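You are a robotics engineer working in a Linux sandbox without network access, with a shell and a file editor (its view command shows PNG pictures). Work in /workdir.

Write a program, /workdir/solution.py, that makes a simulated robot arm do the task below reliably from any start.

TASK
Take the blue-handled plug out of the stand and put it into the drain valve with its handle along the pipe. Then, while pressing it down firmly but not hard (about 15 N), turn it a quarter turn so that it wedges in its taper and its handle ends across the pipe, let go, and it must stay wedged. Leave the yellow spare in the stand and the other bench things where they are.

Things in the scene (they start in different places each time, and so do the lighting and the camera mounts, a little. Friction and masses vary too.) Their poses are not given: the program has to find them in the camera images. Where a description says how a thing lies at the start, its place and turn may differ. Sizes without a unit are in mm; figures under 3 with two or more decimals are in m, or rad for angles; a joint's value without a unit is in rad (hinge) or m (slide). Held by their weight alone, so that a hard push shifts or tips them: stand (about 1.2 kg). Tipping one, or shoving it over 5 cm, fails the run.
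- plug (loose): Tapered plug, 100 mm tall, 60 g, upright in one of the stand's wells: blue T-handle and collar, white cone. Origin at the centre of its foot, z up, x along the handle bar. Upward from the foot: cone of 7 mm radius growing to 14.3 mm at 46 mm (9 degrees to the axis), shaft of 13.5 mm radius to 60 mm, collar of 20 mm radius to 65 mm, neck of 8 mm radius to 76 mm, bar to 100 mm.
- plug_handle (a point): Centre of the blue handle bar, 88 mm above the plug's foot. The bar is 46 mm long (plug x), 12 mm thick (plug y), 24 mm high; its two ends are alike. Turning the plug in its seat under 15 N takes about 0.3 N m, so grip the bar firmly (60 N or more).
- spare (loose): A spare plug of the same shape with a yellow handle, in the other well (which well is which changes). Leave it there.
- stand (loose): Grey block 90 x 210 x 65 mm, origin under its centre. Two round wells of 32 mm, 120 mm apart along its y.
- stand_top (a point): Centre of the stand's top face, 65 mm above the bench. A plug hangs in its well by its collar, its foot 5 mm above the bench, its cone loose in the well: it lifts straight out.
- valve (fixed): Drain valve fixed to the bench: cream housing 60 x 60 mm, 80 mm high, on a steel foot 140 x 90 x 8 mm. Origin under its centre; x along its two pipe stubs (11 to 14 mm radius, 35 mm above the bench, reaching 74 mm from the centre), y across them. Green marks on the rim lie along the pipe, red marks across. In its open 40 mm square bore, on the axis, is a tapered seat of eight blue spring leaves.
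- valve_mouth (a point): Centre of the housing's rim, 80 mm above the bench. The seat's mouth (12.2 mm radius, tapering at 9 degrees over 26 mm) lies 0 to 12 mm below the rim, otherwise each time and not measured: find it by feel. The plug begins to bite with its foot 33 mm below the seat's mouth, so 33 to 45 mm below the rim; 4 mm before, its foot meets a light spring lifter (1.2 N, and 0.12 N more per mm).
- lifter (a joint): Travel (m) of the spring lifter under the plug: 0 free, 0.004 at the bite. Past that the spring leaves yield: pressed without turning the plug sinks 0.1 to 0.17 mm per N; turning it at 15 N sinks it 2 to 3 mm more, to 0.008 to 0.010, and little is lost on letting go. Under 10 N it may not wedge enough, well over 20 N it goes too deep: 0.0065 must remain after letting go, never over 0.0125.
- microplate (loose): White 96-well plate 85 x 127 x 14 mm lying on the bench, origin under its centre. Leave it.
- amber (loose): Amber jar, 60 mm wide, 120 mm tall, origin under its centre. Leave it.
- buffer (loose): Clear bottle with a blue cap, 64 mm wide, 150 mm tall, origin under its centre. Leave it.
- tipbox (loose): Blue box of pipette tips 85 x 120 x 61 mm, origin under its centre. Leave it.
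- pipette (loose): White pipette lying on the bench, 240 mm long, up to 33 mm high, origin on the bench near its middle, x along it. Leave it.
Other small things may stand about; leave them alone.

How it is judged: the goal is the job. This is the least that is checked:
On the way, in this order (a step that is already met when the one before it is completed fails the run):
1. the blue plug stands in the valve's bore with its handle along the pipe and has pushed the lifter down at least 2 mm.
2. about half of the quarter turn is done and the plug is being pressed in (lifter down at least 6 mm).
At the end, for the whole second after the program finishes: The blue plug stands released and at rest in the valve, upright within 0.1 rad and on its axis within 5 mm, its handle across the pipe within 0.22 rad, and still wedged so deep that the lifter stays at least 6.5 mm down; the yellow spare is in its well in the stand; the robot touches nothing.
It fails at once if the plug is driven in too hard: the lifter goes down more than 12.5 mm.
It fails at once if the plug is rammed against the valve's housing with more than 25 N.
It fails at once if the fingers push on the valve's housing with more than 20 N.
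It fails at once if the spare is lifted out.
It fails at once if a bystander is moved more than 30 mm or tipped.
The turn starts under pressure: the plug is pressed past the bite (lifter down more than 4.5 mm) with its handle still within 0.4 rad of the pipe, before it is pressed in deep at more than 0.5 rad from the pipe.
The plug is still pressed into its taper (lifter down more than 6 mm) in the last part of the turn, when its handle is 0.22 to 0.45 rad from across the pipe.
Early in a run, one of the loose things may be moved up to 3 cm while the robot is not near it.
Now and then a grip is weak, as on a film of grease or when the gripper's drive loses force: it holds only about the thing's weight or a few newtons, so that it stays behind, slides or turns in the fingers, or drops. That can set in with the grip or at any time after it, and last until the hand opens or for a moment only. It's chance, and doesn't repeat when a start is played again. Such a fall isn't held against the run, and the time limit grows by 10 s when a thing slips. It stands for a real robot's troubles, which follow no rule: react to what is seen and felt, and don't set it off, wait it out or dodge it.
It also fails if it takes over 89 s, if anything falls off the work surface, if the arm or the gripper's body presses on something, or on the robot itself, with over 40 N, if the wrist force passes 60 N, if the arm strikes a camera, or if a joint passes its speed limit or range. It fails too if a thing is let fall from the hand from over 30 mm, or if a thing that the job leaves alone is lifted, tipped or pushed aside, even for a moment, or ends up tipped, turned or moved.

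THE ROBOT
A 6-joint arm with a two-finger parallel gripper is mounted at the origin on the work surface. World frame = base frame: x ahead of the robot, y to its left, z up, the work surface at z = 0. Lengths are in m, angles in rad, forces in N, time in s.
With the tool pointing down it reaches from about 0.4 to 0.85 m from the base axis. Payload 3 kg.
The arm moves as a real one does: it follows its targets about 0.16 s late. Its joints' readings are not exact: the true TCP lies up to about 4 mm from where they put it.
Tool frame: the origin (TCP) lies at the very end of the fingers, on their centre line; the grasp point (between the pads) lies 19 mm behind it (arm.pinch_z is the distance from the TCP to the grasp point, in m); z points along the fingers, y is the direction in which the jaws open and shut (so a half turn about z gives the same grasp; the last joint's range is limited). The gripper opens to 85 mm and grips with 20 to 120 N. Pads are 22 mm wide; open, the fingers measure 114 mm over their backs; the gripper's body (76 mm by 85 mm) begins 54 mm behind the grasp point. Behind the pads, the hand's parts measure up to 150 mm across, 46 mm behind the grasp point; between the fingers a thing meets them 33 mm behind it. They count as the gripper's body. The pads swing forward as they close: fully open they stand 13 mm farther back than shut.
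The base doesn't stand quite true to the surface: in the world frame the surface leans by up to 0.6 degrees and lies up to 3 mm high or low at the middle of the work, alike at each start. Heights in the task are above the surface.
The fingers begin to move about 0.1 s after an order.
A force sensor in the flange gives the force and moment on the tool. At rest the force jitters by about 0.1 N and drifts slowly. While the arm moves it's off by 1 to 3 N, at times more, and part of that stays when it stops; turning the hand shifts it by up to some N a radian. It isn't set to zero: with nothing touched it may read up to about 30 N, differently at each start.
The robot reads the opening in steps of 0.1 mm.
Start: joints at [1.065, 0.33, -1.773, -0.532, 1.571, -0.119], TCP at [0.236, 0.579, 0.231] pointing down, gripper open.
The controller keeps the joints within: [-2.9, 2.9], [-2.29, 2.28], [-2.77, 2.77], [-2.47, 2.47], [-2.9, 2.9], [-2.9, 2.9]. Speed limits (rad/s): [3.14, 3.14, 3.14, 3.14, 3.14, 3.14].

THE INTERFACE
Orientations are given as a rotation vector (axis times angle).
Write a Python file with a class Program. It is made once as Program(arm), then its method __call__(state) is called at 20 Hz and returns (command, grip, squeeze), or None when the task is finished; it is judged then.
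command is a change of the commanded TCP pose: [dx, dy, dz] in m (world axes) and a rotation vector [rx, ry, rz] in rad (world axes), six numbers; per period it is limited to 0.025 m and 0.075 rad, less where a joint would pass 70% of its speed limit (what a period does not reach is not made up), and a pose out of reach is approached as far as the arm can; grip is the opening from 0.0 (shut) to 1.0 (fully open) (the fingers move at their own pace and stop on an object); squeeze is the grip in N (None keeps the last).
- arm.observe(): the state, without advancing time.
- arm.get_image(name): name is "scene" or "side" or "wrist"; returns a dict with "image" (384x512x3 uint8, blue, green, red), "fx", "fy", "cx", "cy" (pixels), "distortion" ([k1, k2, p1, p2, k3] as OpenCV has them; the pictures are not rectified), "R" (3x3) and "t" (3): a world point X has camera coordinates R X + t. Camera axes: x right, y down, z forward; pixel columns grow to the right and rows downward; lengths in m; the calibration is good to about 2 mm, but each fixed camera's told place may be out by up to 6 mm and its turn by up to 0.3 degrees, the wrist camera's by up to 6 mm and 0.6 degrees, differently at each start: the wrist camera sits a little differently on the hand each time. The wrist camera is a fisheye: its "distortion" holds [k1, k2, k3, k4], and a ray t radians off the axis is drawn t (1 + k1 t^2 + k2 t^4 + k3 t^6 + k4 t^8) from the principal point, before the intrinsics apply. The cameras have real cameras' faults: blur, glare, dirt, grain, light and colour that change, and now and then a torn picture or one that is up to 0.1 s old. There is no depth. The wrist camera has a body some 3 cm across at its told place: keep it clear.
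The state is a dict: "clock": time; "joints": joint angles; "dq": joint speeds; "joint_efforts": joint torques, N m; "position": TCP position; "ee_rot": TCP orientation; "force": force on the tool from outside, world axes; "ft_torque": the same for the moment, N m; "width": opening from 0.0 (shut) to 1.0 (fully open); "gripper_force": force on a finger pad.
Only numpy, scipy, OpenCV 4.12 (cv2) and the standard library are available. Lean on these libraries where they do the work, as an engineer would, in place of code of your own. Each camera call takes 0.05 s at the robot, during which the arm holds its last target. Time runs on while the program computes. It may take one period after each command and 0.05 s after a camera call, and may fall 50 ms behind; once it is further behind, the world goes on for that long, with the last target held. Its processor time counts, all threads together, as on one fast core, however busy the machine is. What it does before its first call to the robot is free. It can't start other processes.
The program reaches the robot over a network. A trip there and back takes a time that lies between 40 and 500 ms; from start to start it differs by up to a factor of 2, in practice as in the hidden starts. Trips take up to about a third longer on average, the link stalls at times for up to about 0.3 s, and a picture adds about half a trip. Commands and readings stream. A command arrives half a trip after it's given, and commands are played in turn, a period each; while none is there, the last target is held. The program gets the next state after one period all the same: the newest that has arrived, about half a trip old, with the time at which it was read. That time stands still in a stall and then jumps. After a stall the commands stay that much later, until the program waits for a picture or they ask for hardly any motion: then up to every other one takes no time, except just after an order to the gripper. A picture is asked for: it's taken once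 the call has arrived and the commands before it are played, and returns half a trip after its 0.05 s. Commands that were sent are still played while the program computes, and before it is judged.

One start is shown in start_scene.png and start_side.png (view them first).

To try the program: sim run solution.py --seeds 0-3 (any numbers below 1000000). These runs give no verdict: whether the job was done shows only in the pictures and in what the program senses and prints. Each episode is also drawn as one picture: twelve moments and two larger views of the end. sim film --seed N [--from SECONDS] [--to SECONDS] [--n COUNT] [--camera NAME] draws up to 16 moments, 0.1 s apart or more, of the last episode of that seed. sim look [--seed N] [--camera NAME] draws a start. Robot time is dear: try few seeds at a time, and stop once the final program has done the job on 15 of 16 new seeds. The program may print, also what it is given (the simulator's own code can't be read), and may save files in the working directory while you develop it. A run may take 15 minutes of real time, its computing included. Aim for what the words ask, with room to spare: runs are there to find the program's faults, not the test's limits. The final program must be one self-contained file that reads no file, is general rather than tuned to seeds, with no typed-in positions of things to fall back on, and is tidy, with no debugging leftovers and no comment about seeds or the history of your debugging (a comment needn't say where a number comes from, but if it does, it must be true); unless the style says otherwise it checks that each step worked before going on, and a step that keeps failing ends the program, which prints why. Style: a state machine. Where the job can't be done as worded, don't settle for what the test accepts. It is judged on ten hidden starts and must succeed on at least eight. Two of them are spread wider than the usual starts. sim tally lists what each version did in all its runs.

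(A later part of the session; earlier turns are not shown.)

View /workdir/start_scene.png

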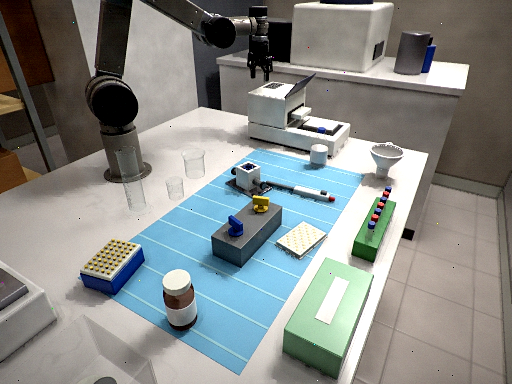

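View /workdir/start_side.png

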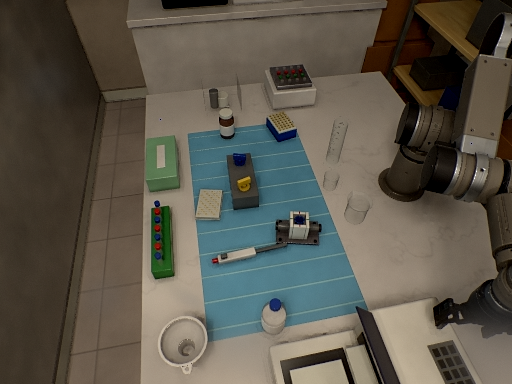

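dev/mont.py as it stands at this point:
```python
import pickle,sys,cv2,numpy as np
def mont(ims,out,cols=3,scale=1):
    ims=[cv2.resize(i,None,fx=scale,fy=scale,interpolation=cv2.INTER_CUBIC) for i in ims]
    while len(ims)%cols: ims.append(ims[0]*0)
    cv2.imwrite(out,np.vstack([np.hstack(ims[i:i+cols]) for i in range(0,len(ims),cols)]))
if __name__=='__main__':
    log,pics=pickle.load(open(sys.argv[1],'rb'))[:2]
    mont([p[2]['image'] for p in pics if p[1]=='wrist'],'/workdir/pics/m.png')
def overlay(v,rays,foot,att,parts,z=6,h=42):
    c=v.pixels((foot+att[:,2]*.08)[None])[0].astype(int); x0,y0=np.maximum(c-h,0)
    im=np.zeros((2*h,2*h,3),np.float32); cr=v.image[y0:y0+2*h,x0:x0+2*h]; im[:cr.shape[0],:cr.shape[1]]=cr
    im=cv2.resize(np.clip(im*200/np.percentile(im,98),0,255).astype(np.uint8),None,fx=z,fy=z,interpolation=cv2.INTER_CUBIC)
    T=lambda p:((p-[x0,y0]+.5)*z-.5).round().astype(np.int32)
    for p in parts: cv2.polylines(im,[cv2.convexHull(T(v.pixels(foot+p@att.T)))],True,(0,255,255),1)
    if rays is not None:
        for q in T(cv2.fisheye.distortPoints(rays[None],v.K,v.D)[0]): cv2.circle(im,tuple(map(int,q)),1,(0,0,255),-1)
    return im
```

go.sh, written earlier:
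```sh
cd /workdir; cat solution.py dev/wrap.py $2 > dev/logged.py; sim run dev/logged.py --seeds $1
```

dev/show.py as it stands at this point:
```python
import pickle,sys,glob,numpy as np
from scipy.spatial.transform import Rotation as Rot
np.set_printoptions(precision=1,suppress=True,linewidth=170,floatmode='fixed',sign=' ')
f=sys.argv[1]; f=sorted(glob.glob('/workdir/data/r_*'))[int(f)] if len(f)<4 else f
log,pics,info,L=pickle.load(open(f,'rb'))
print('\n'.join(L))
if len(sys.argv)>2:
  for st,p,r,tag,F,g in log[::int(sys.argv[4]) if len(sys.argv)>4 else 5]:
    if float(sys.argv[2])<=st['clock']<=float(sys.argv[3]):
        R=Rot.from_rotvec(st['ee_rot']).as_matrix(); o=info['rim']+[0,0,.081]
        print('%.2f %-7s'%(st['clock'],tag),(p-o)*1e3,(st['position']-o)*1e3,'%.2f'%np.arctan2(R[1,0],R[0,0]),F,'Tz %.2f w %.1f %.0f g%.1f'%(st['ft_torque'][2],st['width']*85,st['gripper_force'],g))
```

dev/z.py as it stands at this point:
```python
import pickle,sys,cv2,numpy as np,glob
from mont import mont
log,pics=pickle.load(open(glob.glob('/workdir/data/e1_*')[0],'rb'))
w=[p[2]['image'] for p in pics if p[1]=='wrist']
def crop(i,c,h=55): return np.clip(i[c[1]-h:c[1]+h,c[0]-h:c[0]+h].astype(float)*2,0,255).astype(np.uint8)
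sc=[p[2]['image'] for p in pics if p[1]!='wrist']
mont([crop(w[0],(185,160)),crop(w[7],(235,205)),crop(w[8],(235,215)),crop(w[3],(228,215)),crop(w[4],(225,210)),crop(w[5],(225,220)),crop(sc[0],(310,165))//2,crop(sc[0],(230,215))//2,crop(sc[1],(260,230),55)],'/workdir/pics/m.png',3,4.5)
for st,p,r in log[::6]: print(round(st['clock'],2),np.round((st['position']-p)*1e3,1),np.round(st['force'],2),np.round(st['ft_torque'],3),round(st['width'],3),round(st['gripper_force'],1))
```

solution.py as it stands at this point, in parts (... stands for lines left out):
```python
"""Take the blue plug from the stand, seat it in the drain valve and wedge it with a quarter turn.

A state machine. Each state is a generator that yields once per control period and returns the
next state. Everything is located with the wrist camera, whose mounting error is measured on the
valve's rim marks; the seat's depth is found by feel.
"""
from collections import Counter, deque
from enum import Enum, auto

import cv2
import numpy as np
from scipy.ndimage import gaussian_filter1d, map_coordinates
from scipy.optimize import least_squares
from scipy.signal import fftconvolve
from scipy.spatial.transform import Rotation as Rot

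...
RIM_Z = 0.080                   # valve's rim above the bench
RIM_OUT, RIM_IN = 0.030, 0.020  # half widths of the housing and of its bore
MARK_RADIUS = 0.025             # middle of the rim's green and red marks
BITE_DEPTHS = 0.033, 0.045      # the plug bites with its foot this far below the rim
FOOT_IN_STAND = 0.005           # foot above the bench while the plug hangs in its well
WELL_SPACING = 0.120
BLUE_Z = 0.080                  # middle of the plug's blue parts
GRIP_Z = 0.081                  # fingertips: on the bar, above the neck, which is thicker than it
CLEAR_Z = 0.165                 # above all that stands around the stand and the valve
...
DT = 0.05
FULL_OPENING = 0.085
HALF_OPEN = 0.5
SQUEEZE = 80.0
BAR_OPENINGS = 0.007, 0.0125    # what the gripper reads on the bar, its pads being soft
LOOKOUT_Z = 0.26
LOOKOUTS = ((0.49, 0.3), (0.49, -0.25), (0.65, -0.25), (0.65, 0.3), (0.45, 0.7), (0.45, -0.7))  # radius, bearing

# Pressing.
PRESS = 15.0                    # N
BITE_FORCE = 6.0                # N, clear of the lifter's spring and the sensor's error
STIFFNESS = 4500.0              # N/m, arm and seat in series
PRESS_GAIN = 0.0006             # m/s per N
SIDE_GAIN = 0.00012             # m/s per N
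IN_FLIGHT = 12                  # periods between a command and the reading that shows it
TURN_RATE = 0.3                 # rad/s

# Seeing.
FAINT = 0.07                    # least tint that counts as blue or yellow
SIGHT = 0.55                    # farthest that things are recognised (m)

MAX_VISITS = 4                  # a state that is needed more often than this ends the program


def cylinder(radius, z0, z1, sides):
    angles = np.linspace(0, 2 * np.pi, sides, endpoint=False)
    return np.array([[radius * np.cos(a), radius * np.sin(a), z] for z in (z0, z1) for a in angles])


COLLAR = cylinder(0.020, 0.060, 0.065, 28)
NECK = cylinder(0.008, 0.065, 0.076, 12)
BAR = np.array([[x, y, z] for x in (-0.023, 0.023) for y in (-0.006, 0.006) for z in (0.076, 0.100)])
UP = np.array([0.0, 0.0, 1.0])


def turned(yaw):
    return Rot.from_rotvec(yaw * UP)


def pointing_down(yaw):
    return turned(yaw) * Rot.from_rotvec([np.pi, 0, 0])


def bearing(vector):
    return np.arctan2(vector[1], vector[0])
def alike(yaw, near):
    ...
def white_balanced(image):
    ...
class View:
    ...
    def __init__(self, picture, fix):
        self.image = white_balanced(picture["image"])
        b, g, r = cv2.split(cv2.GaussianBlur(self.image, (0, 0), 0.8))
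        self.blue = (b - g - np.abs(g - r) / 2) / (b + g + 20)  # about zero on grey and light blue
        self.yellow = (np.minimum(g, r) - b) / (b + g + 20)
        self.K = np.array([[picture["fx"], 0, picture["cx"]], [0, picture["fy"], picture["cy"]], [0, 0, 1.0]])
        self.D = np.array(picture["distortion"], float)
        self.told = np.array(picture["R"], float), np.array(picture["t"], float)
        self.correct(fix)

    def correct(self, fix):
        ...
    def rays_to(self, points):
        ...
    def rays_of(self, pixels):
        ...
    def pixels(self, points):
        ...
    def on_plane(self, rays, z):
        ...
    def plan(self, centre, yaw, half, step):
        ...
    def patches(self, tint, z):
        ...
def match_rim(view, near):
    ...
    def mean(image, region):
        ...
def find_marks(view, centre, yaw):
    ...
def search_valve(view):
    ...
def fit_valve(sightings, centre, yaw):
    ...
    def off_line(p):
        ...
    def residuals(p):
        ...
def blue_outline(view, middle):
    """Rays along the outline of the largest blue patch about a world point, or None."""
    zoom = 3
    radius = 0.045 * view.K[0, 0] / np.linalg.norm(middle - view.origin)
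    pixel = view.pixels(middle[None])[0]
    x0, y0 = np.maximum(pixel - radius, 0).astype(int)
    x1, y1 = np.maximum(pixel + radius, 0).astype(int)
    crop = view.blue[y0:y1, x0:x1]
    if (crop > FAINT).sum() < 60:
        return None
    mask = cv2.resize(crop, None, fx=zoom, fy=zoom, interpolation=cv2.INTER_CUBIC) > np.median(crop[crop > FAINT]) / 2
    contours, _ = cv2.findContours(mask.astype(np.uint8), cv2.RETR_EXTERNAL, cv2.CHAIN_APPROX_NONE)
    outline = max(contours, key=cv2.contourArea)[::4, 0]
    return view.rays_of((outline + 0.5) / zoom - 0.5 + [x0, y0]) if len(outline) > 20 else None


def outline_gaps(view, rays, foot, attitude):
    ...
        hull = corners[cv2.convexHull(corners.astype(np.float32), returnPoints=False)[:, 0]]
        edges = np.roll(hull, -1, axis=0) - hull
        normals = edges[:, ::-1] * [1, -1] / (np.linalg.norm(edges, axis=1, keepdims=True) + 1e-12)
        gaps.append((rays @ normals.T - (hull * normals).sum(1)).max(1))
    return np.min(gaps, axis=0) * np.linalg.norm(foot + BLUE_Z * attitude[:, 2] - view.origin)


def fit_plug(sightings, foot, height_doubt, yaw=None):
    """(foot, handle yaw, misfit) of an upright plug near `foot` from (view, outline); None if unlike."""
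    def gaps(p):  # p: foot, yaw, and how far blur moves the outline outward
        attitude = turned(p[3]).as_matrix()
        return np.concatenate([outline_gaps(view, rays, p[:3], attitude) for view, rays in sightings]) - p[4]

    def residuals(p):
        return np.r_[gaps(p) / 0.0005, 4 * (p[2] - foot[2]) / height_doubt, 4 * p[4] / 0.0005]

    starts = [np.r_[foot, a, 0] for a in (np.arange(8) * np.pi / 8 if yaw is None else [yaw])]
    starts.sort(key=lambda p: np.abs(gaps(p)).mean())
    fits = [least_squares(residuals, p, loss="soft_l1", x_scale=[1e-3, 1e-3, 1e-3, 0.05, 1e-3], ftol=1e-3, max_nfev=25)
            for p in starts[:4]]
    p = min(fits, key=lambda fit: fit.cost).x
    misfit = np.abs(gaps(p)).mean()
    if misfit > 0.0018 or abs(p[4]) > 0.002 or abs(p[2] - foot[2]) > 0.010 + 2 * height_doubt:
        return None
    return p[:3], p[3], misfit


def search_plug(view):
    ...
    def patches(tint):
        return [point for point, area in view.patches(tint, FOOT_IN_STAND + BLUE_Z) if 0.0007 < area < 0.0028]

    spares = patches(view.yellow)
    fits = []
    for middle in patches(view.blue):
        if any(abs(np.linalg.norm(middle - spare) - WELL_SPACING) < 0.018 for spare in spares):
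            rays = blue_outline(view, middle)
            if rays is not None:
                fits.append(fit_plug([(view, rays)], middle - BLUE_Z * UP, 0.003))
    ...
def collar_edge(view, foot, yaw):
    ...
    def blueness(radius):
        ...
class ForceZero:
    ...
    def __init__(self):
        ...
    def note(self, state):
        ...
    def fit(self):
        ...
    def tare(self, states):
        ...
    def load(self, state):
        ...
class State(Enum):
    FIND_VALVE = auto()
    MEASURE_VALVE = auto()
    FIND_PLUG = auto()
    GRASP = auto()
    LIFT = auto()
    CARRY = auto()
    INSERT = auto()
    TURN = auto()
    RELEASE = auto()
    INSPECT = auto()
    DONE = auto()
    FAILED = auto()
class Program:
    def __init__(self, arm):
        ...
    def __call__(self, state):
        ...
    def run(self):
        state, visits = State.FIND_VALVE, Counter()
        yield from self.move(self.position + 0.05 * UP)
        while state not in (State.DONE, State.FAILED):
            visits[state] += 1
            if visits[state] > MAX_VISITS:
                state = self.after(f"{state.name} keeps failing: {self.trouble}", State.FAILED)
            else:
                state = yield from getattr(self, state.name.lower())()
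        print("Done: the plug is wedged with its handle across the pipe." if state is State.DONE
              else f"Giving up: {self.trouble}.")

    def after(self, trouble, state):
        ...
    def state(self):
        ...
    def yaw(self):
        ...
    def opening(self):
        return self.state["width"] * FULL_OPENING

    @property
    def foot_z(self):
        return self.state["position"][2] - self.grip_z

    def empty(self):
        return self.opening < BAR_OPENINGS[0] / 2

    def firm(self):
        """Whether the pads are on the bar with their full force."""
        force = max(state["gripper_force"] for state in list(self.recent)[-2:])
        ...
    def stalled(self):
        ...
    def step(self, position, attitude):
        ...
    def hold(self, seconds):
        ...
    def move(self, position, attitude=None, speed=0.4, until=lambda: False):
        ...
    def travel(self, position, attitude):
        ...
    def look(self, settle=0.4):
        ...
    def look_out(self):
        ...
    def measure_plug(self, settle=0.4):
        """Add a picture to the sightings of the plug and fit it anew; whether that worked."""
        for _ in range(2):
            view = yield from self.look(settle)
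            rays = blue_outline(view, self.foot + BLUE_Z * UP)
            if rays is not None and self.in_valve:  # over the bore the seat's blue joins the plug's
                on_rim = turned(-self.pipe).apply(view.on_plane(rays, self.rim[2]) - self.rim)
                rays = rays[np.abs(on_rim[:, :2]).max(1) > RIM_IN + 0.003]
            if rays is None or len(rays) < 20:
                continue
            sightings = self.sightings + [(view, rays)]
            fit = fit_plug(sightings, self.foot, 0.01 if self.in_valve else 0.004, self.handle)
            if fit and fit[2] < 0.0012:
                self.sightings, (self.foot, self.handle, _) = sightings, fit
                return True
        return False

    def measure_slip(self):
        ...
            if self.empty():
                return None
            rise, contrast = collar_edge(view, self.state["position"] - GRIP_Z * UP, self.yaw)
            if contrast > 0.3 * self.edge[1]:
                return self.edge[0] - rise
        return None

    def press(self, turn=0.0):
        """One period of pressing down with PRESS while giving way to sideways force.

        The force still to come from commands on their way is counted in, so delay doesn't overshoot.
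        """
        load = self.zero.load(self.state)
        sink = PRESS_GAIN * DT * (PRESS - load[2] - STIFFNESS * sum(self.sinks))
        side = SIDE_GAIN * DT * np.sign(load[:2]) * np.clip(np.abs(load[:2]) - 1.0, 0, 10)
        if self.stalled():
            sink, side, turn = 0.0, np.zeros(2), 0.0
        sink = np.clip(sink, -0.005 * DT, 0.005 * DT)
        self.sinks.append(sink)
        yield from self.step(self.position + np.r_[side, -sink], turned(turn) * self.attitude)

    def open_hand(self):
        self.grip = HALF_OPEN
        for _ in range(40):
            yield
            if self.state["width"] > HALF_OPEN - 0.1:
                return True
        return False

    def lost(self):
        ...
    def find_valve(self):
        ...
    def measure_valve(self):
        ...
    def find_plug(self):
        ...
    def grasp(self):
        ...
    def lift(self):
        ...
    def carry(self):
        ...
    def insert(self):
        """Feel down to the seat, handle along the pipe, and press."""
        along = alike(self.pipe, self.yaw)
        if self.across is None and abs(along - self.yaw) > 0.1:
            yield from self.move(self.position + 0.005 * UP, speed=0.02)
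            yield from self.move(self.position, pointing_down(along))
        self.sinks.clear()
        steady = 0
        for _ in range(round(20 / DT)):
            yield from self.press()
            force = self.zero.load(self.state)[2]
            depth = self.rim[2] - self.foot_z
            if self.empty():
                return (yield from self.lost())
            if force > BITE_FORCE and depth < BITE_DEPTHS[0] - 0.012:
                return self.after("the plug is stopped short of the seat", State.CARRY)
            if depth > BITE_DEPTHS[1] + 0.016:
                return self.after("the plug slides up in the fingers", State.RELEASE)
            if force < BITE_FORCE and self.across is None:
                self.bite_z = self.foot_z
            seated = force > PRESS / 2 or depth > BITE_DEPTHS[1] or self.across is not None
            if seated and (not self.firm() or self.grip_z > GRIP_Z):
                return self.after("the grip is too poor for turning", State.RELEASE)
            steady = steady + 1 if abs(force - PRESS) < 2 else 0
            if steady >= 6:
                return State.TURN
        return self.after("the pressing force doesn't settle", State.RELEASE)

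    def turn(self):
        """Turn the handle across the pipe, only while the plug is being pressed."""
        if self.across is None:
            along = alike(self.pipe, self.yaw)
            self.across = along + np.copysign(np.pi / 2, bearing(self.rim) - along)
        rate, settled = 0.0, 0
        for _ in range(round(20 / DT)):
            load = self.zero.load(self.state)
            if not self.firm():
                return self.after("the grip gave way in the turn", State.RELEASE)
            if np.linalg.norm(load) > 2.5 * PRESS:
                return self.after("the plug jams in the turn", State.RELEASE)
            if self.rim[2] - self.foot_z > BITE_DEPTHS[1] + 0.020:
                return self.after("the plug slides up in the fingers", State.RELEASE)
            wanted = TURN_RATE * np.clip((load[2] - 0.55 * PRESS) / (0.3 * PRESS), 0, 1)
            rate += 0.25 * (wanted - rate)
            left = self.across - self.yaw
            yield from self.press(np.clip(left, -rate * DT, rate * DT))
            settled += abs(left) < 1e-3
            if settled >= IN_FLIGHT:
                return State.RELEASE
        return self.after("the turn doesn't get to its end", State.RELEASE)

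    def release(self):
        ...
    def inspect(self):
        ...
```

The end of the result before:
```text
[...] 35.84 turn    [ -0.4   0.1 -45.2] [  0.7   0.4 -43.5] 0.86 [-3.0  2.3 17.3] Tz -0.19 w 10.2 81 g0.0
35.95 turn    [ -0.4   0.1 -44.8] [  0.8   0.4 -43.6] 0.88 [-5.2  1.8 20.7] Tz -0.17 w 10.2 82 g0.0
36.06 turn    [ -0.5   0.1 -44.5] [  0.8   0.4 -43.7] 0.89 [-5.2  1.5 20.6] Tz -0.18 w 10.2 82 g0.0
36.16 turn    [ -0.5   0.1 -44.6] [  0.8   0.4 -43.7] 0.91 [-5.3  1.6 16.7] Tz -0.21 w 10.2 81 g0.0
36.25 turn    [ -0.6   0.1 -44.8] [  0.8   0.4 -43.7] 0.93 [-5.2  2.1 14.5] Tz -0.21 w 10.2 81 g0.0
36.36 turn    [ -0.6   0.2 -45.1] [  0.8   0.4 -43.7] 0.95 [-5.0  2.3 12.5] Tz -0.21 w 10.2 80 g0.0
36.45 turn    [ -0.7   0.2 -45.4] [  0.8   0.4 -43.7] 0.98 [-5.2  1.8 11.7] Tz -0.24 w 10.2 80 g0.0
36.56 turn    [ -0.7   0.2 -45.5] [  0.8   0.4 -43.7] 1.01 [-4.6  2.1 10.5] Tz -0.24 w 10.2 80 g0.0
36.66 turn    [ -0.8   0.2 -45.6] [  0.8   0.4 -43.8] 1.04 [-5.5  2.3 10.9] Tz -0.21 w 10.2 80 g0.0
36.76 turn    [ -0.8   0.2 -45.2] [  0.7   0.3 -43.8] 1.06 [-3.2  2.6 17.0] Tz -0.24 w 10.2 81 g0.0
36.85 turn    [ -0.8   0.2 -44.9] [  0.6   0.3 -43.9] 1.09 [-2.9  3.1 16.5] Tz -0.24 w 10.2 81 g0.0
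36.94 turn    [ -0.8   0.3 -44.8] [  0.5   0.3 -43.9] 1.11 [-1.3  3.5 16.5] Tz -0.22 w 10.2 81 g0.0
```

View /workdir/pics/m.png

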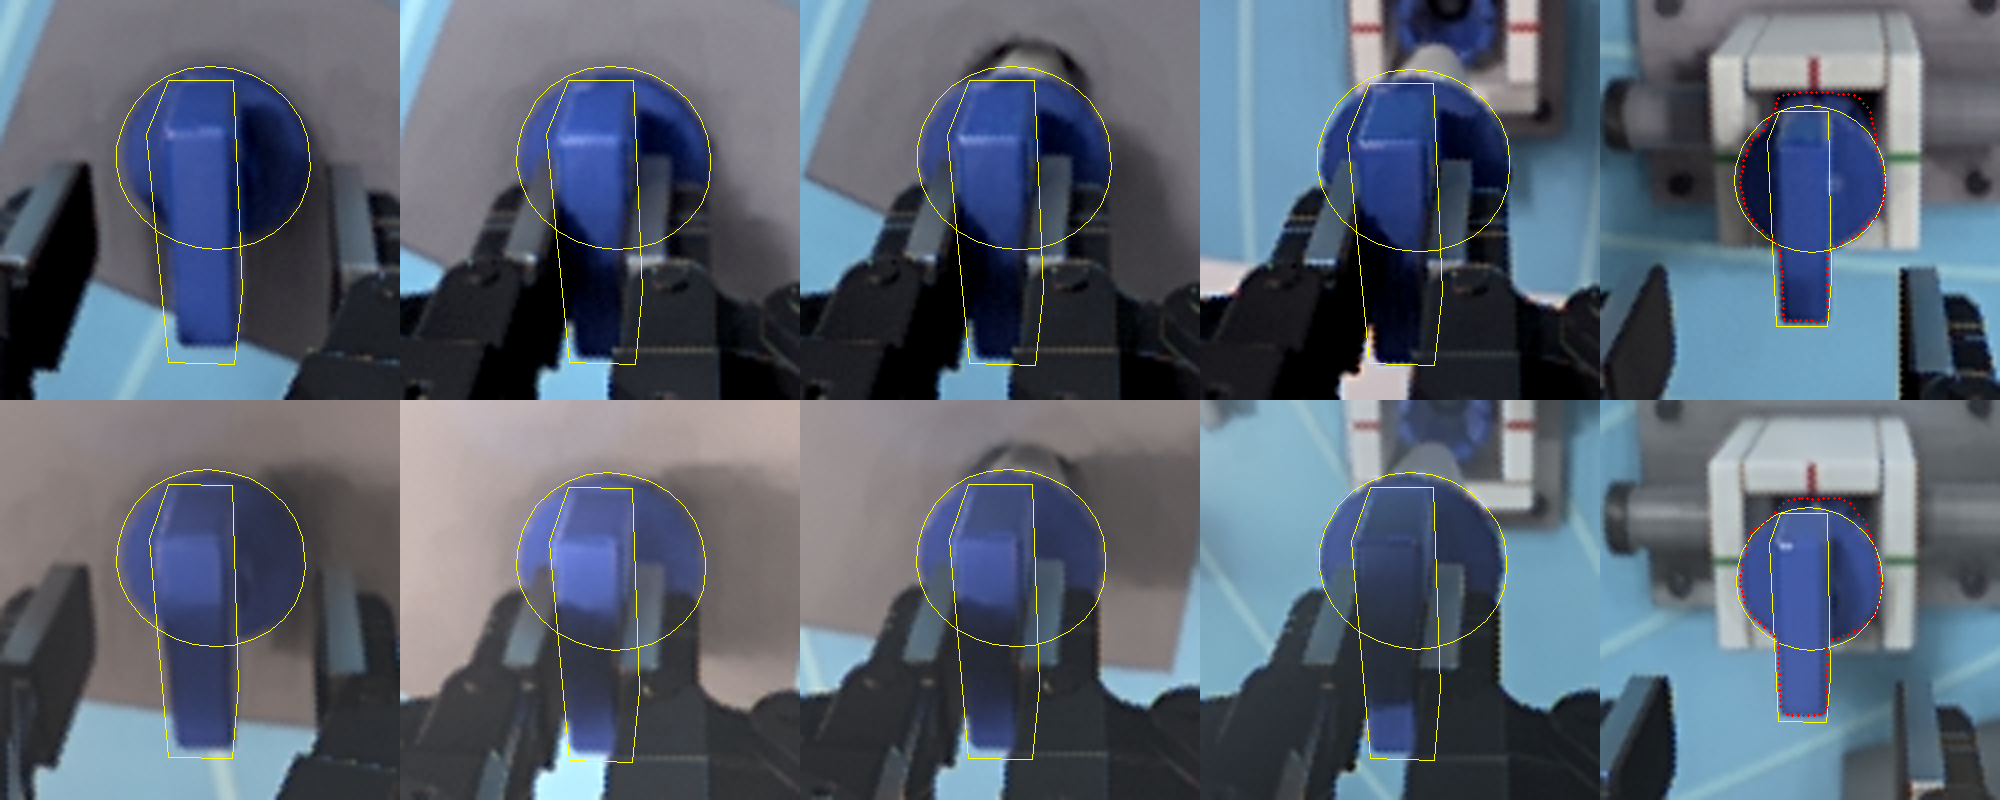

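```bash
cd /workdir; cp solution.py dev/v1.py; python3 - <<'E'
s=open('solution.py').read()
s=s.replace('''        self.blue = (b - g - np.abs(g - r) / 2) / (b + g + 20)  # about zero on grey and light blue
''','''        self.blue_amount = b - g - np.abs(g - r) / 2  # about zero on grey and on light blue
        self.blue = self.blue_amount / (b + g + 20)
''')
a=s.index("    crop = view.blue[y0"); b=s.index("    outline = max(contours")
s=s[:a]+'''    tint, amount = view.blue[y0:y1, x0:x1], view.blue_amount[y0:y1, x0:x1]
    if (tint > FAINT).sum() < 60:
        return None
    # The edge is where the amount of blue is half of what it is just inside, whatever lies behind.
    core = (tint > 0.7 * np.median(tint[tint > FAINT])).astype(np.float32)
    core = cv2.erode(core, np.ones((3, 3), np.uint8))
    nearness = cv2.GaussianBlur(core, (0, 0), 2.0)
    inside = cv2.GaussianBlur(core * amount, (0, 0), 2.0) / (nearness + 1e-6)
    share = np.maximum(amount / np.maximum(inside, 1) * (nearness > 0.005), core)
    share = np.maximum(share, tint / (1.4 * np.median(tint[tint > FAINT])))
    mask = cv2.resize(share, None, fx=zoom, fy=zoom, interpolation=cv2.INTER_LINEAR) > 0.5
    contours, _ = cv2.findContours(mask.astype(np.uint8), cv2.RETR_EXTERNAL, cv2.CHAIN_APPROX_NONE)
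'''+s[b:]
s=s.replace('def fit_plug(sightings, foot, height_doubt, yaw=None):','def fit_plug(sightings, foot, doubt, yaw=None):')
s=s.replace('''of an upright plug near `foot` from (view, outline); None if unlike."""''','''of an upright plug at `foot` +- `doubt` from (view, outline), or None."""''')
s=s.replace('4 * (p[2] - foot[2]) / height_doubt','4 * (p[:3] - foot) / doubt').replace('0.010 + 2 * height_doubt','0.010 + 2 * doubt[2]')
s=s.replace('middle - BLUE_Z * UP, 0.003)','middle - BLUE_Z * UP, DOUBT_IN_STAND)').replace('0.01 if self.in_valve else 0.004','DOUBT_IN_VALVE if self.in_valve else DOUBT_IN_STAND')
s=s.replace('''
MAX_VISITS''','''DOUBT_IN_STAND = 0.03, 0.03, 0.003    # how well the plug's place is known before it is measured (m)
DOUBT_IN_VALVE = 0.0005, 0.0005, 0.01

MAX_VISITS''')
open('solution.py','w').write(s)
E
cat > dev/t9.py <<'E'
import pickle,glob,sys
sys.path.insert(0,'/workdir')
import solution as S
from solution import *
from mont import *
np.set_printoptions(precision=1,suppress=True,linewidth=150,legacy='1.25')
ims=[]
if len(sys.argv)>1 and float(sys.argv[1]):
    c=float(sys.argv[1]); S.BAR=np.array([[sx*(.023-c*(k!=0)),sy*(.006-c*(k!=1)),.088+sz*(.012-c*(k!=2))] for k in range(3) for sx in (-1,1) for sy in (-1,1) for sz in (-1,1)])
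for f in sorted(glob.glob('/workdir/data/r_*'))+glob.glob('/workdir/data/e2*'):
    d=pickle.load(open(f,'rb')); pics=d[1]
    if len(d)==2:
        I=dict(fix=np.array([-0.0035, -0.0021, -0.0137,  0.0012,  0.0024, -0.0047]),rim=np.array([0.611 , 0.2281, 0.0801]),pipe=2.988,bite_z=.046); a,b=pics[7],pics[9]
    else:
        I=d[2]; i=[p[0] for p in pics].index('grasp'); a,b=pics[i-1],pics[i]
    foot=b[3]['position']-.081*UP; P=[]
    for p in (a,b):
        v=View(p[2],I['fix']); r=blue_outline(v,foot+.08*UP); P.append((v,r))
    o=fit_plug(P,foot,(.03,.03,.02))
    print('both',o[0]*1e3,'%.2f'%(o[2]*1e3),'single',[(fit_plug([q],o[0],(.03,.03,.03),o[1])[0]-o[0])*1e3 for q in P],'gap',[round(np.median(outline_gaps(*q,o[0],turned(o[1]).as_matrix()))*1e3,2) for q in P])
    for v,r in P: ims.append(overlay(v,r,o[0],turned(o[1]).as_matrix(),(COLLAR,S.BAR),4,50))
    v=View(pics[-1][2],I['fix']); foot=I['rim']-.039*UP; r=blue_outline(v,foot+.08*UP)
    q=turned(-I['pipe']).apply(v.on_plane(r,I['rim'][2])-I['rim']); r=r[np.abs(q[:,:2]).max(1)>.023]
    o=fit_plug([(v,r)],foot,DOUBT_IN_VALVE); print('   valve',(o[0]-np.r_[I['rim'][:2],I['bite_z']])*1e3,'%.2f'%(o[2]*1e3))
    ims.append(overlay(v,r,o[0],turned(o[1]).as_matrix(),(COLLAR,S.BAR),4,50))
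mont(ims[-15:],'/workdir/pics/m.png',3)
E
cd dev; python3 t9.py 0;  python3 t9.py 0.001
```

View /workdir/pics/m.png

```text
both [ 645.3 -147.7    1.2] 0.43 single [array([0. , 0.3, 1.6]), array([-1.3, -0.7, -2.8])] gap [-0.23, -0.48]
   valve [ 0.4 -0.  -4.2] 0.24
both [ 475.3 -103.8    4.1] 0.36 single [array([-0.2,  0.4, -3. ]), array([-2.4,  0.7, -4.7])] gap [-0.25, -0.68]
   valve [-0.   0.  -6.2] 0.18
both [ 636.8 -324.6    1.9] 0.52 single [array([ 0.2, -0.4,  2.2]), array([-2. , -0.5, -3.9])] gap [-0.19, -0.58]
   valve [-0.   0.  -7.4] 0.25
both [ 645.2 -147.7    1.4] 0.37 single [array([0. , 0.3, 1.4]), array([-0.3, -0.4, -0.8])] gap [-0.18, -0.45]
   valve [ 0.3 -0.  -3.3] 0.21
both [ 475.3 -103.7    4.1] 0.31 single [array([-0.1,  0.3, -2.6]), array([-1.1,  0.3, -2.1])] gap [-0.21, -0.66]
   valve [-0.   0.  -5.4] 0.19
both [ 636.8 -324.6    2.2] 0.46 single [array([ 0.2, -0.3,  0.7]), array([-1. , -0.1, -1.6])] gap [-0.2, -0.55]
   valve [-0.  0. -7.] 0.23
```

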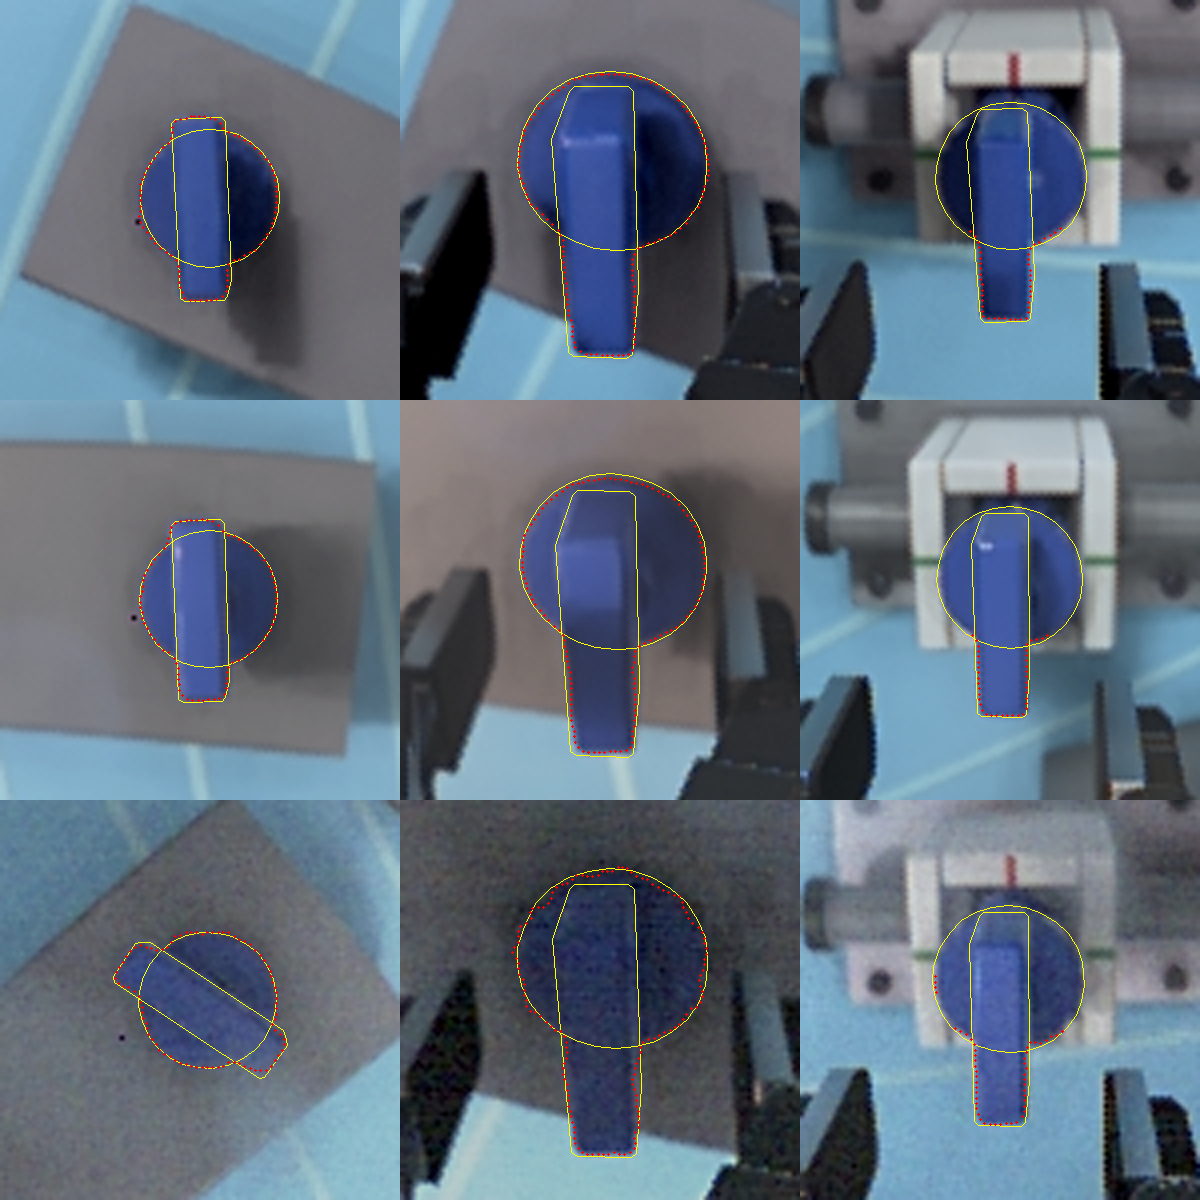

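```bash
cd /workdir; python3 - <<'E'
s=open('solution.py').read()
s=s.replace('''COLLAR = cylinder(0.020, 0.060, 0.065, 28)
NECK = cylinder(0.008, 0.065, 0.076, 12)
BAR = np.array([[x, y, z] for x in (-0.023, 0.023) for y in (-0.006, 0.006) for z in (0.076, 0.100)])
UP = np.array([0.0, 0.0, 1.0])
''','''UP = np.array([0.0, 0.0, 1.0])
BEVEL = 0.0012                  # the plug's edges look rounded in the pictures
COLLAR = cylinder(0.020, 0.060 + BEVEL, 0.065 - BEVEL, 28)
NECK = cylinder(0.008, 0.064, 0.077, 12)
BAR = np.array([signs * ([0.023, 0.006, 0.012] - BEVEL * (1 - face)) + 0.088 * UP
                for face in np.eye(3) for signs in np.array(list(product((-1, 1), repeat=3)))])
''').replace('from enum import Enum, auto\n','from enum import Enum, auto\nfrom itertools import product\n')
s=s.replace('''PRESS_GAIN = 0.0006             # m/s per N
''','''SEAT_GAIN = 0.0006              # m/s per N, while feeling for the seat
TURN_GAIN = 0.00018             # m/s per N, while turning: more would excite the joints' stiction
TURN_SINK = 0.0028              # m that the plug sinks in the turn, most of it early
''')
a=s.index('    def press(self'); b=s.index('    def open_hand')
s=s[:a]+'''    def press(self, gain, turn=0.0, expected_sink=0.0):
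        """One period of pressing down with PRESS while giving way to sideways force.

        The force still to come from commands on their way is counted in, so delay doesn't overshoot.
        """
        if self.stalled():
            self.sinks.append(0.0)
            yield
            return
        load = self.load()
        sink = gain * DT * (PRESS - load[2] - STIFFNESS * sum(self.sinks))
        self.sinks.append(np.clip(sink, -0.005 * DT, 0.005 * DT))
        side = SIDE_GAIN * DT * np.sign(load[:2]) * np.clip(np.abs(load[:2]) - 1.0, 0, 10)
        shift = np.r_[side, -self.sinks[-1] - expected_sink]
        yield from self.step(self.position + shift, turned(turn) * self.attitude)

'''+s[b:]
s=s.replace('''    def empty(self):''','''    def load(self):
        """The force on the plug, a little smoothed."""
        return np.mean([self.zero.load(state) for state in list(self.recent)[-3:]], axis=0)

    def empty(self):''')
s=s.replace('''            yield from self.press()
            force = self.zero.load(self.state)[2]''','''            yield from self.press(SEAT_GAIN)
            force = self.load()[2]''')
s=s.replace('''            load = self.zero.load(self.state)
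            if not self.firm():''','''            load = self.load()
            if not self.firm():''')
s=s.replace('''np.clip((load[2] - 0.55 * PRESS) / (0.3 * PRESS), 0, 1)
            rate += 0.25 * (wanted - rate)
            left = self.across - self.yaw
            yield from self.press(np.clip(left, -rate * DT, rate * DT))
''','''np.clip((load[2] - 0.5 * PRESS) / (0.25 * PRESS), 0, 1)
            rate += 0.15 * (wanted - rate)
            left = self.across - self.yaw
            turn = np.clip(left, -rate * DT, rate * DT)
            yield from self.press(TURN_GAIN, turn, 2 * TURN_SINK * turn * left / (np.pi / 2) ** 2)
''')
s=s.replace("abs(force - PRESS) < 2 else","abs(force - PRESS) < 1.5 else")
open('solution.py','w').write(s)
E
bash dev/go.sh 3-5; python3 dev/show.py -1 30 60 | tail -55
```

```text
seed 3: ran (41.82 s, 0.07 s of it while the program computed)
  peaks (forces smoothed over 0.04 s; joint_speed as a share of its limit): {'wrist_N': 15.76, 'joint_speed': 0.6}
  printed:
    Done: the plug is wedged with its handle across the pipe.
    /workdir/data/r_92192334.pkl find_valve@0.4 measure_valve@3.0 find_plug@11.0 grasp@13.8 lift@16.7 carry@17.9 insert@23.2 turn@31.8 release@37.9 inspect@38.4
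    turn Fz 11.2..16.4 mean 14.7 side max 6.3 | bite depth 39.9, past bite: start 1.2 end 4.3 seen 3.5 | xy 0.3 yaw err 0.040 | rim [0.4635 0.2294 0.0811]
seed 4: ran (40.78 s, 0.14 s of it while the program computed)
  peaks (forces smoothed over 0.04 s; joint_speed as a share of its limit): {'wrist_N': 15.92, 'joint_speed': 0.53}
  printed:
    Done: the plug is wedged with its handle across the pipe.
    /workdir/data/r_92192282.pkl find_valve@0.4 measure_valve@3.0 find_plug@11.0 grasp@13.4 lift@16.3 carry@17.5 insert@22.5 turn@30.8 release@37.1 inspect@37.5
    turn Fz 11.9..16.6 mean 14.3 side max 4.0 | bite depth 36.4, past bite: start 1.0 end 3.8 seen 3.2 | xy 0.1 yaw err 0.054 | rim [0.4664 0.0885 0.0801]
seed 5: ran (42.63 s, 0.2 s of it while the program computed)
  peaks (forces smoothed over 0.04 s; joint_speed as a share of its limit): {'wrist_N': 16.27, 'joint_speed': 0.67}
  printed:
    Done: the plug is wedged with its handle across the pipe.
    /workdir/data/r_92192367.pkl find_valve@0.4 measure_valve@2.9 find_plug@11.0 grasp@13.2 lift@16.2 carry@17.4 insert@22.2 turn@32.3 release@38.7 inspect@39.2
    turn Fz 11.2..16.4 mean 14.6 side max 5.0 | bite depth 45.7, past bite: start 1.0 end 4.0 seen 4.7 | xy 0.1 yaw err 0.009 | rim [0.4135 0.1982 0.0817]
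seed 3 drawn, picture: /workdir/pics/film_16_3.png
seed 4 drawn, picture: /workdir/pics/film_16_4.png
seed 5 drawn, picture: /workdir/pics/film_16_5.png
3 run
fit_plug (array([ 0.5138, -0.0696,  0.0033]), 0.12109112869866699, 0.000346938062603721)
collar_edge (0.0015000000000000221, 0.2601787)
lift@16.2
collar_edge (0.0020000000000000226, 0.23442522)
carry@17.4
collar_edge (0.004000000000000024, 0.22958776)
insert@22.2
turn@32.3
release@38.7
inspect@39.2
fit_plug (array([0.4136, 0.1982, 0.0313]), 1.590464012739721, 0.0001646016346203115)
30.14 insert  [  0.0   0.0 -45.3] [  0.3   0.3 -43.6] 0.01 [ 0.3 -0.4  2.2] Tz 0.10 w 10.2 79 g0.0
30.38 insert  [  0.0   0.0 -46.0] [  0.3   0.2 -44.3] 0.01 [ 0.8  1.0  2.4] Tz 0.08 w 10.2 79 g0.0
30.63 insert  [  0.0   0.0 -46.7] [  0.3   0.2 -45.0] 0.01 [ 1.5  1.3  3.5] Tz 0.08 w 10.2 79 g0.0
30.88 insert  [  0.0   0.0 -47.2] [  0.4   0.3 -45.6] 0.01 [ 1.5  1.0  5.8] Tz 0.09 w 10.2 79 g0.0
31.14 insert  [  0.0   0.0 -47.5] [  0.5   0.3 -46.1] 0.01 [-0.1  0.5  9.0] Tz 0.07 w 10.2 79 g0.0
31.38 insert  [  0.0   0.0 -47.7] [  0.6   0.3 -46.4] 0.01 [-1.2 -0.5 11.2] Tz 0.08 w 10.2 80 g0.0
31.64 insert  [  0.0   0.0 -47.8] [  0.7   0.3 -46.5] 0.01 [-1.8 -0.9 12.6] Tz 0.09 w 10.2 80 g0.0
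31.89 insert  [ -0.0   0.0 -47.9] [  0.6   0.3 -46.6] 0.01 [-2.2 -1.1 13.2] Tz 0.09 w 10.2 80 g0.0
32.14 insert  [ -0.1   0.0 -47.9] [  0.7   0.3 -46.7] 0.01 [-2.4 -1.1 13.9] Tz 0.09 w 10.2 80 g0.0
32.38 turn    [ -0.1   0.0 -48.0] [  0.7   0.3 -46.7] 0.01 [-2.4 -1.2 14.1] Tz 0.09 w 10.2 80 g0.0
32.64 turn    [ -0.1   0.0 -48.1] [  0.7   0.3 -46.7] 0.01 [-2.2 -0.9 13.5] Tz 0.06 w 10.2 80 g0.0
32.89 turn    [ -0.2   0.0 -48.4] [  0.6   0.3 -46.9] 0.04 [-1.0 -0.5 11.4] Tz 0.04 w 10.2 80 g0.0
33.14 turn    [ -0.2   0.0 -48.8] [  0.6   0.3 -47.1] 0.09 [-0.7 -0.3 12.0] Tz 0.04 w 10.2 80 g0.0
33.38 turn    [ -0.2   0.0 -49.1] [  0.6   0.3 -47.4] 0.15 [-2.1 -0.1 13.7] Tz 0.07 w 10.2 80 g0.0
33.64 turn    [ -0.2   0.0 -49.3] [  0.6   0.3 -47.7] 0.22 [-2.1  0.2 14.3] Tz 0.07 w 10.2 80 g0.0
33.88 turn    [ -0.2   0.0 -49.5] [  0.6   0.3 -47.9] 0.29 [-2.4  0.4 14.1] Tz 0.07 w 10.2 80 g0.0
34.13 turn    [ -0.2   0.0 -49.7] [  0.7   0.4 -48.1] 0.37 [-1.7  1.3 14.5] Tz 0.06 w 10.2 80 g0.0
34.39 turn    [ -0.3   0.0 -49.9] [  0.6   0.4 -48.2] 0.41 [-2.6  1.1 14.6] Tz 0.12 w 10.2 80 g0.0
34.64 turn    [ -0.3   0.0 -50.0] [  0.6   0.3 -48.4] 0.48 [-2.6  1.6 14.6] Tz 0.11 w 10.2 81 g0.0
34.88 turn    [ -0.4   0.0 -50.2] [  0.6   0.3 -48.5] 0.55 [-2.5  1.7 15.7] Tz 0.12 w 10.2 81 g0.0
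35.12 turn    [ -0.4   0.1 -50.3] [  0.6   0.4 -48.7] 0.62 [-2.5  1.9 15.3] Tz 0.13 w 10.2 81 g0.0
35.39 turn    [ -0.5   0.1 -50.5] [  0.6   0.3 -48.8] 0.70 [-2.7  2.3 15.8] Tz 0.15 w 10.2 81 g0.0
35.63 turn    [ -0.5   0.1 -50.6] [  0.6   0.3 -49.0] 0.78 [-2.7  2.1 15.5] Tz 0.17 w 10.2 81 g0.0
35.88 turn    [ -0.6   0.2 -50.6] [  0.5   0.4 -49.0] 0.85 [-3.0  3.0 15.4] Tz 0.17 w 10.2 81 g0.0
36.13 turn    [ -0.6   0.2 -50.7] [  0.5   0.3 -49.1] 0.93 [-2.0  3.6 15.1] Tz 0.14 w 10.2 81 g0.0
36.38 turn    [ -0.7   0.3 -50.8] [  0.5   0.3 -49.2] 1.00 [-2.5  2.8 15.6] Tz 0.20 w 10.2 81 g0.0
36.64 turn    [ -0.7   0.4 -50.9] [  0.4   0.3 -49.3] 1.08 [-2.8  3.5 15.3] Tz 0.16 w 10.2 81 g0.0
36.89 turn    [ -0.8   0.4 -50.9] [  0.5   0.3 -49.4] 1.15 [-3.4  3.2 15.2] Tz 0.19 w 10.2 81 g0.0
37.13 turn    [ -0.8   0.5 -51.0] [  0.4   0.3 -49.5] 1.22 [-2.9  3.8 14.6] Tz 0.17 w 10.2 81 g0.0
37.19 turn    [ -0.8   0.5 -51.0] [  0.4   0.3 -49.5] 1.24 [-2.6  3.4 15.3] Tz 0.19 w 10.2 81 g0.0
37.62 turn    [ -0.9   0.6 -51.0] [  0.4   0.3 -49.6] 1.34 [-2.2  3.5 14.6] Tz 0.19 w 10.2 81 g0.0
37.89 turn    [ -0.9   0.7 -51.0] [  0.3   0.3 -49.6] 1.39 [-2.2  3.7 14.6] Tz 0.18 w 10.2 81 g0.0
38.13 turn    [ -0.9   0.8 -51.1] [  0.2   0.6 -49.6] 1.46 [-0.5  1.0 14.3] Tz 0.16 w 10.2 80 g0.0
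38.39 turn    [ -0.9   0.8 -51.1] [  0.1   0.7 -49.7] 1.54 [ 0.4 -0.2 13.6] Tz 0.16 w 10.2 80 g0.0
38.64 turn    [ -0.9   0.8 -51.1] [  0.1   0.7 -49.7] 1.58 [-0.3 -1.0 15.8] Tz 0.17 w 10.2 81 g0.0
38.88 release [ -0.9   0.8 -51.1] [  0.2   0.7 -49.7] 1.58 [ 0.0 -0.7 17.1] Tz 0.15 w 10.2 81 g0.5
39.13 release [ -0.9   0.8 -51.1] [ -0.7   0.4 -50.6] 1.58 [ 0.0 -0.6  1.2] Tz 0.36 w 28.4 0 g0.5
39.39 inspect [ -0.9   0.8 -37.2] [ -0.7   0.4 -50.7] 1.58 [ 0.1 -0.6  1.1] Tz 0.38 w 42.5 0 g0.5
39.63 inspect [ -0.9   0.8 -10.0] [ -3.5  -0.4 -49.4] 1.58 [-0.1  0.1 -0.1] Tz 0.37 w 42.5 0 g0.5
39.88 inspect [-0.9  0.8  8.3] [ -4.2  -0.6 -27.8] 1.58 [-0.4  0.4  0.2] Tz 0.37 w 42.5 0 g0.5
40.13 inspect [-0.5  0.5  9.0] [-3.9 -0.5 -3.8] 1.58 [ 0.5 -0.3  0.3] Tz 0.39 w 42.5 0 g0.5
40.38 inspect [ 0.0  0.0  9.0] [-2.0  0.1  6.8] 1.58 [-0.8 -0.5  1.1] Tz 0.37 w 42.5 0 g0.5
40.64 inspect [ 0.0  0.0  9.0] [-0.6  0.5  8.9] 1.58 [-0.0 -0.1  0.6] Tz 0.38 w 42.5 0 g0.5
41.17 inspect [ 0.0  0.0  9.0] [-0.2  0.9  9.5] 1.58 [-0.3 -0.2  1.0] Tz 0.36 w 42.5 0 g0.5
```

```bash
cd /workdir; bash dev/go.sh 8-17 | grep -v drawn
```

```text
seed 8: ran (41.39 s, 0.36 s of it while the program computed)
  peaks (forces smoothed over 0.04 s; joint_speed as a share of its limit): {'wrist_N': 15.71, 'joint_speed': 0.52}
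  printed:
    Done: the plug is wedged with its handle across the pipe.
    /workdir/data/r_92195903.pkl find_valve@0.4 measure_valve@3.0 find_plug@11.0 grasp@13.5 lift@16.4 carry@17.6 insert@22.6 turn@31.3 release@37.5 inspect@37.9
    turn Fz 10.7..15.9 mean 14.4 side max 3.6 | bite depth 40.7, past bite: start 0.9 end 3.9 seen 3.7 | xy 0.1 yaw err -0.014 | rim [0.4014 0.18   0.0821]
seed 9: ran (40.44 s, 0.23 s of it while the program computed)
  peaks (forces smoothed over 0.04 s; joint_speed as a share of its limit): {'wrist_N': 20.73, 'joint_speed': 0.48}
  printed:
    Done: the plug is wedged with its handle across the pipe.
    /workdir/data/r_92195982.pkl find_valve@0.4 measure_valve@3.0 find_plug@11.1 grasp@13.6 lift@16.4 carry@17.6 insert@22.5 turn@30.4 release@36.7 inspect@37.2
    turn Fz 8.1..21.3 mean 14.5 side max 4.4 | bite depth 36.8, past bite: start 0.9 end 4.0 seen 5.0 | xy 0.1 yaw err 0.019 | rim [0.5985 0.2227 0.0797]
seed 10: ran (42.83 s, 0.09 s of it while the program computed)
  peaks (forces smoothed over 0.04 s; joint_speed as a share of its limit): {'wrist_N': 18.34, 'joint_speed': 0.5}
  printed:
    Done: the plug is wedged with its handle across the pipe.
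    /workdir/data/r_92196042.pkl find_valve@0.4 measure_valve@2.9 find_plug@10.8 grasp@14.0 lift@18.7 carry@19.9 insert@24.3 turn@32.9 release@39.2 inspect@39.6
    turn Fz 7.8..19.7 mean 14.1 side max 3.9 | bite depth 38.5, past bite: start 0.9 end 3.8 seen 2.5 | xy 0.5 yaw err 0.008 | rim [0.5806 0.0729 0.079 ]
seed 11: ran (46.46 s, 0.13 s of it while the program computed)
  peaks (forces smoothed over 0.04 s; joint_speed as a share of its limit): {'wrist_N': 14.24, 'joint_speed': 0.5}
  printed:
    Done: the plug is wedged with its handle across the pipe.
    /workdir/data/r_92196076.pkl find_valve@0.4 measure_valve@3.0 find_plug@11.3 grasp@15.4 lift@18.5 carry@19.8 insert@25.3 turn@36.2 release@42.4 inspect@42.9
    turn Fz 10.9..15.8 mean 14.4 side max 3.6 | bite depth 45.3, past bite: start 1.1 end 4.0 seen 3.9 | xy 0.0 yaw err 0.013 | rim [0.4045 0.2706 0.0817]
seed 12: ran (44.4 s, 0.06 s of it while the program computed)
  peaks (forces smoothed over 0.04 s; joint_speed as a share of its limit): {'wrist_N': 18.56, 'joint_speed': 0.47}
  printed:
    Done: the plug is wedged with its handle across the pipe.
    /workdir/data/r_92197763.pkl find_valve@0.4 measure_valve@3.0 find_plug@11.2 grasp@14.7 lift@17.5 carry@18.7 insert@24.6 turn@34.4 release@40.7 inspect@41.1
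    turn Fz 10.2..19.6 mean 14.5 side max 3.9 | bite depth 37.9, past bite: start 1.1 end 4.0 seen 3.4 | xy 0.3 yaw err 0.007 | rim [0.5693 0.3605 0.0808]
seed 13: ran (40.71 s, 0.05 s of it while the program computed)
  peaks (forces smoothed over 0.04 s; joint_speed as a share of its limit): {'wrist_N': 16.84, 'joint_speed': 0.62}
  printed:
    Done: the plug is wedged with its handle across the pipe.
    /workdir/data/r_92197665.pkl find_valve@0.4 measure_valve@3.0 find_plug@10.8 grasp@13.4 lift@16.2 carry@17.4 insert@22.6 turn@30.8 release@37.0 inspect@37.4
    turn Fz 11.9..16.5 mean 14.8 side max 5.8 | bite depth 39.8, past bite: start 1.0 end 4.1 seen 4.7 | xy 0.3 yaw err 0.002 | rim [0.4587 0.1062 0.0807]
seed 14: ran (39.46 s, 0.11 s of it while the program computed)
  peaks (forces smoothed over 0.04 s; joint_speed as a share of its limit): {'wrist_N': 16.4, 'joint_speed': 0.58}
  printed:
    Done: the plug is wedged with its handle across the pipe.
    /workdir/data/r_92197622.pkl find_valve@0.4 measure_valve@3.0 find_plug@10.9 grasp@13.1 lift@15.9 carry@17.2 insert@22.0 turn@29.5 release@35.7 inspect@36.2
    turn Fz 11.2..16.8 mean 14.5 side max 3.8 | bite depth 36.6, past bite: start 1.1 end 4.1 seen 4.4 | xy 0.8 yaw err 0.005 | rim [0.46   0.2062 0.0811]
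seed 15: ran (41.35 s, 0.12 s of it while the program computed)
  peaks (forces smoothed over 0.04 s; joint_speed as a share of its limit): {'wrist_N': 15.59, 'joint_speed': 0.51}
  printed:
    Done: the plug is wedged with its handle across the pipe.
    /workdir/data/r_92197760.pkl find_valve@0.4 measure_valve@3.0 find_plug@11.5 grasp@14.0 lift@16.9 carry@18.2 insert@22.6 turn@31.2 release@37.4 inspect@38.0
    turn Fz 11.7..16.2 mean 14.5 side max 5.4 | bite depth 40.7, past bite: start 1.2 end 4.2 seen 4.2 | xy 0.4 yaw err 0.002 | rim [0.5675 0.161  0.0801]
seed 16: ran (41.63 s, 0.16 s of it while the program computed)
  peaks (forces smoothed over 0.04 s; joint_speed as a share of its limit): {'wrist_N': 15.12, 'joint_speed': 0.63}
  printed:
    Done: the plug is wedged with its handle across the pipe.
    /workdir/data/r_92199143.pkl find_valve@0.4 measure_valve@3.0 find_plug@10.9 grasp@14.1 lift@17.0 carry@18.2 insert@23.6 turn@31.5 release@37.7 inspect@38.2
    turn Fz 11.6..16.0 mean 14.3 side max 3.7 | bite depth 35.6, past bite: start 1.1 end 4.1 seen 4.1 | xy 0.3 yaw err 0.003 | rim [0.5397 0.1982 0.0803]
seed 17: ran (42.09 s, 0.14 s of it while the program computed)
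  peaks (forces smoothed over 0.04 s; joint_speed as a share of its limit): {'wrist_N': 15.29, 'joint_speed': 0.48}
  printed:
    Done: the plug is wedged with its handle across the pipe.
    /workdir/data/r_92199133.pkl find_valve@0.4 measure_valve@3.0 find_plug@11.2 grasp@15.0 lift@18.0 carry@19.3 insert@24.6 turn@32.0 release@38.2 inspect@38.7
    turn Fz 11.5..16.2 mean 14.4 side max 4.0 | bite depth 36.0, past bite: start 1.0 end 4.0 seen 9.7 | xy 0.0 yaw err -0.018 | rim [0.5492 0.1912 0.0805]
10 run
```

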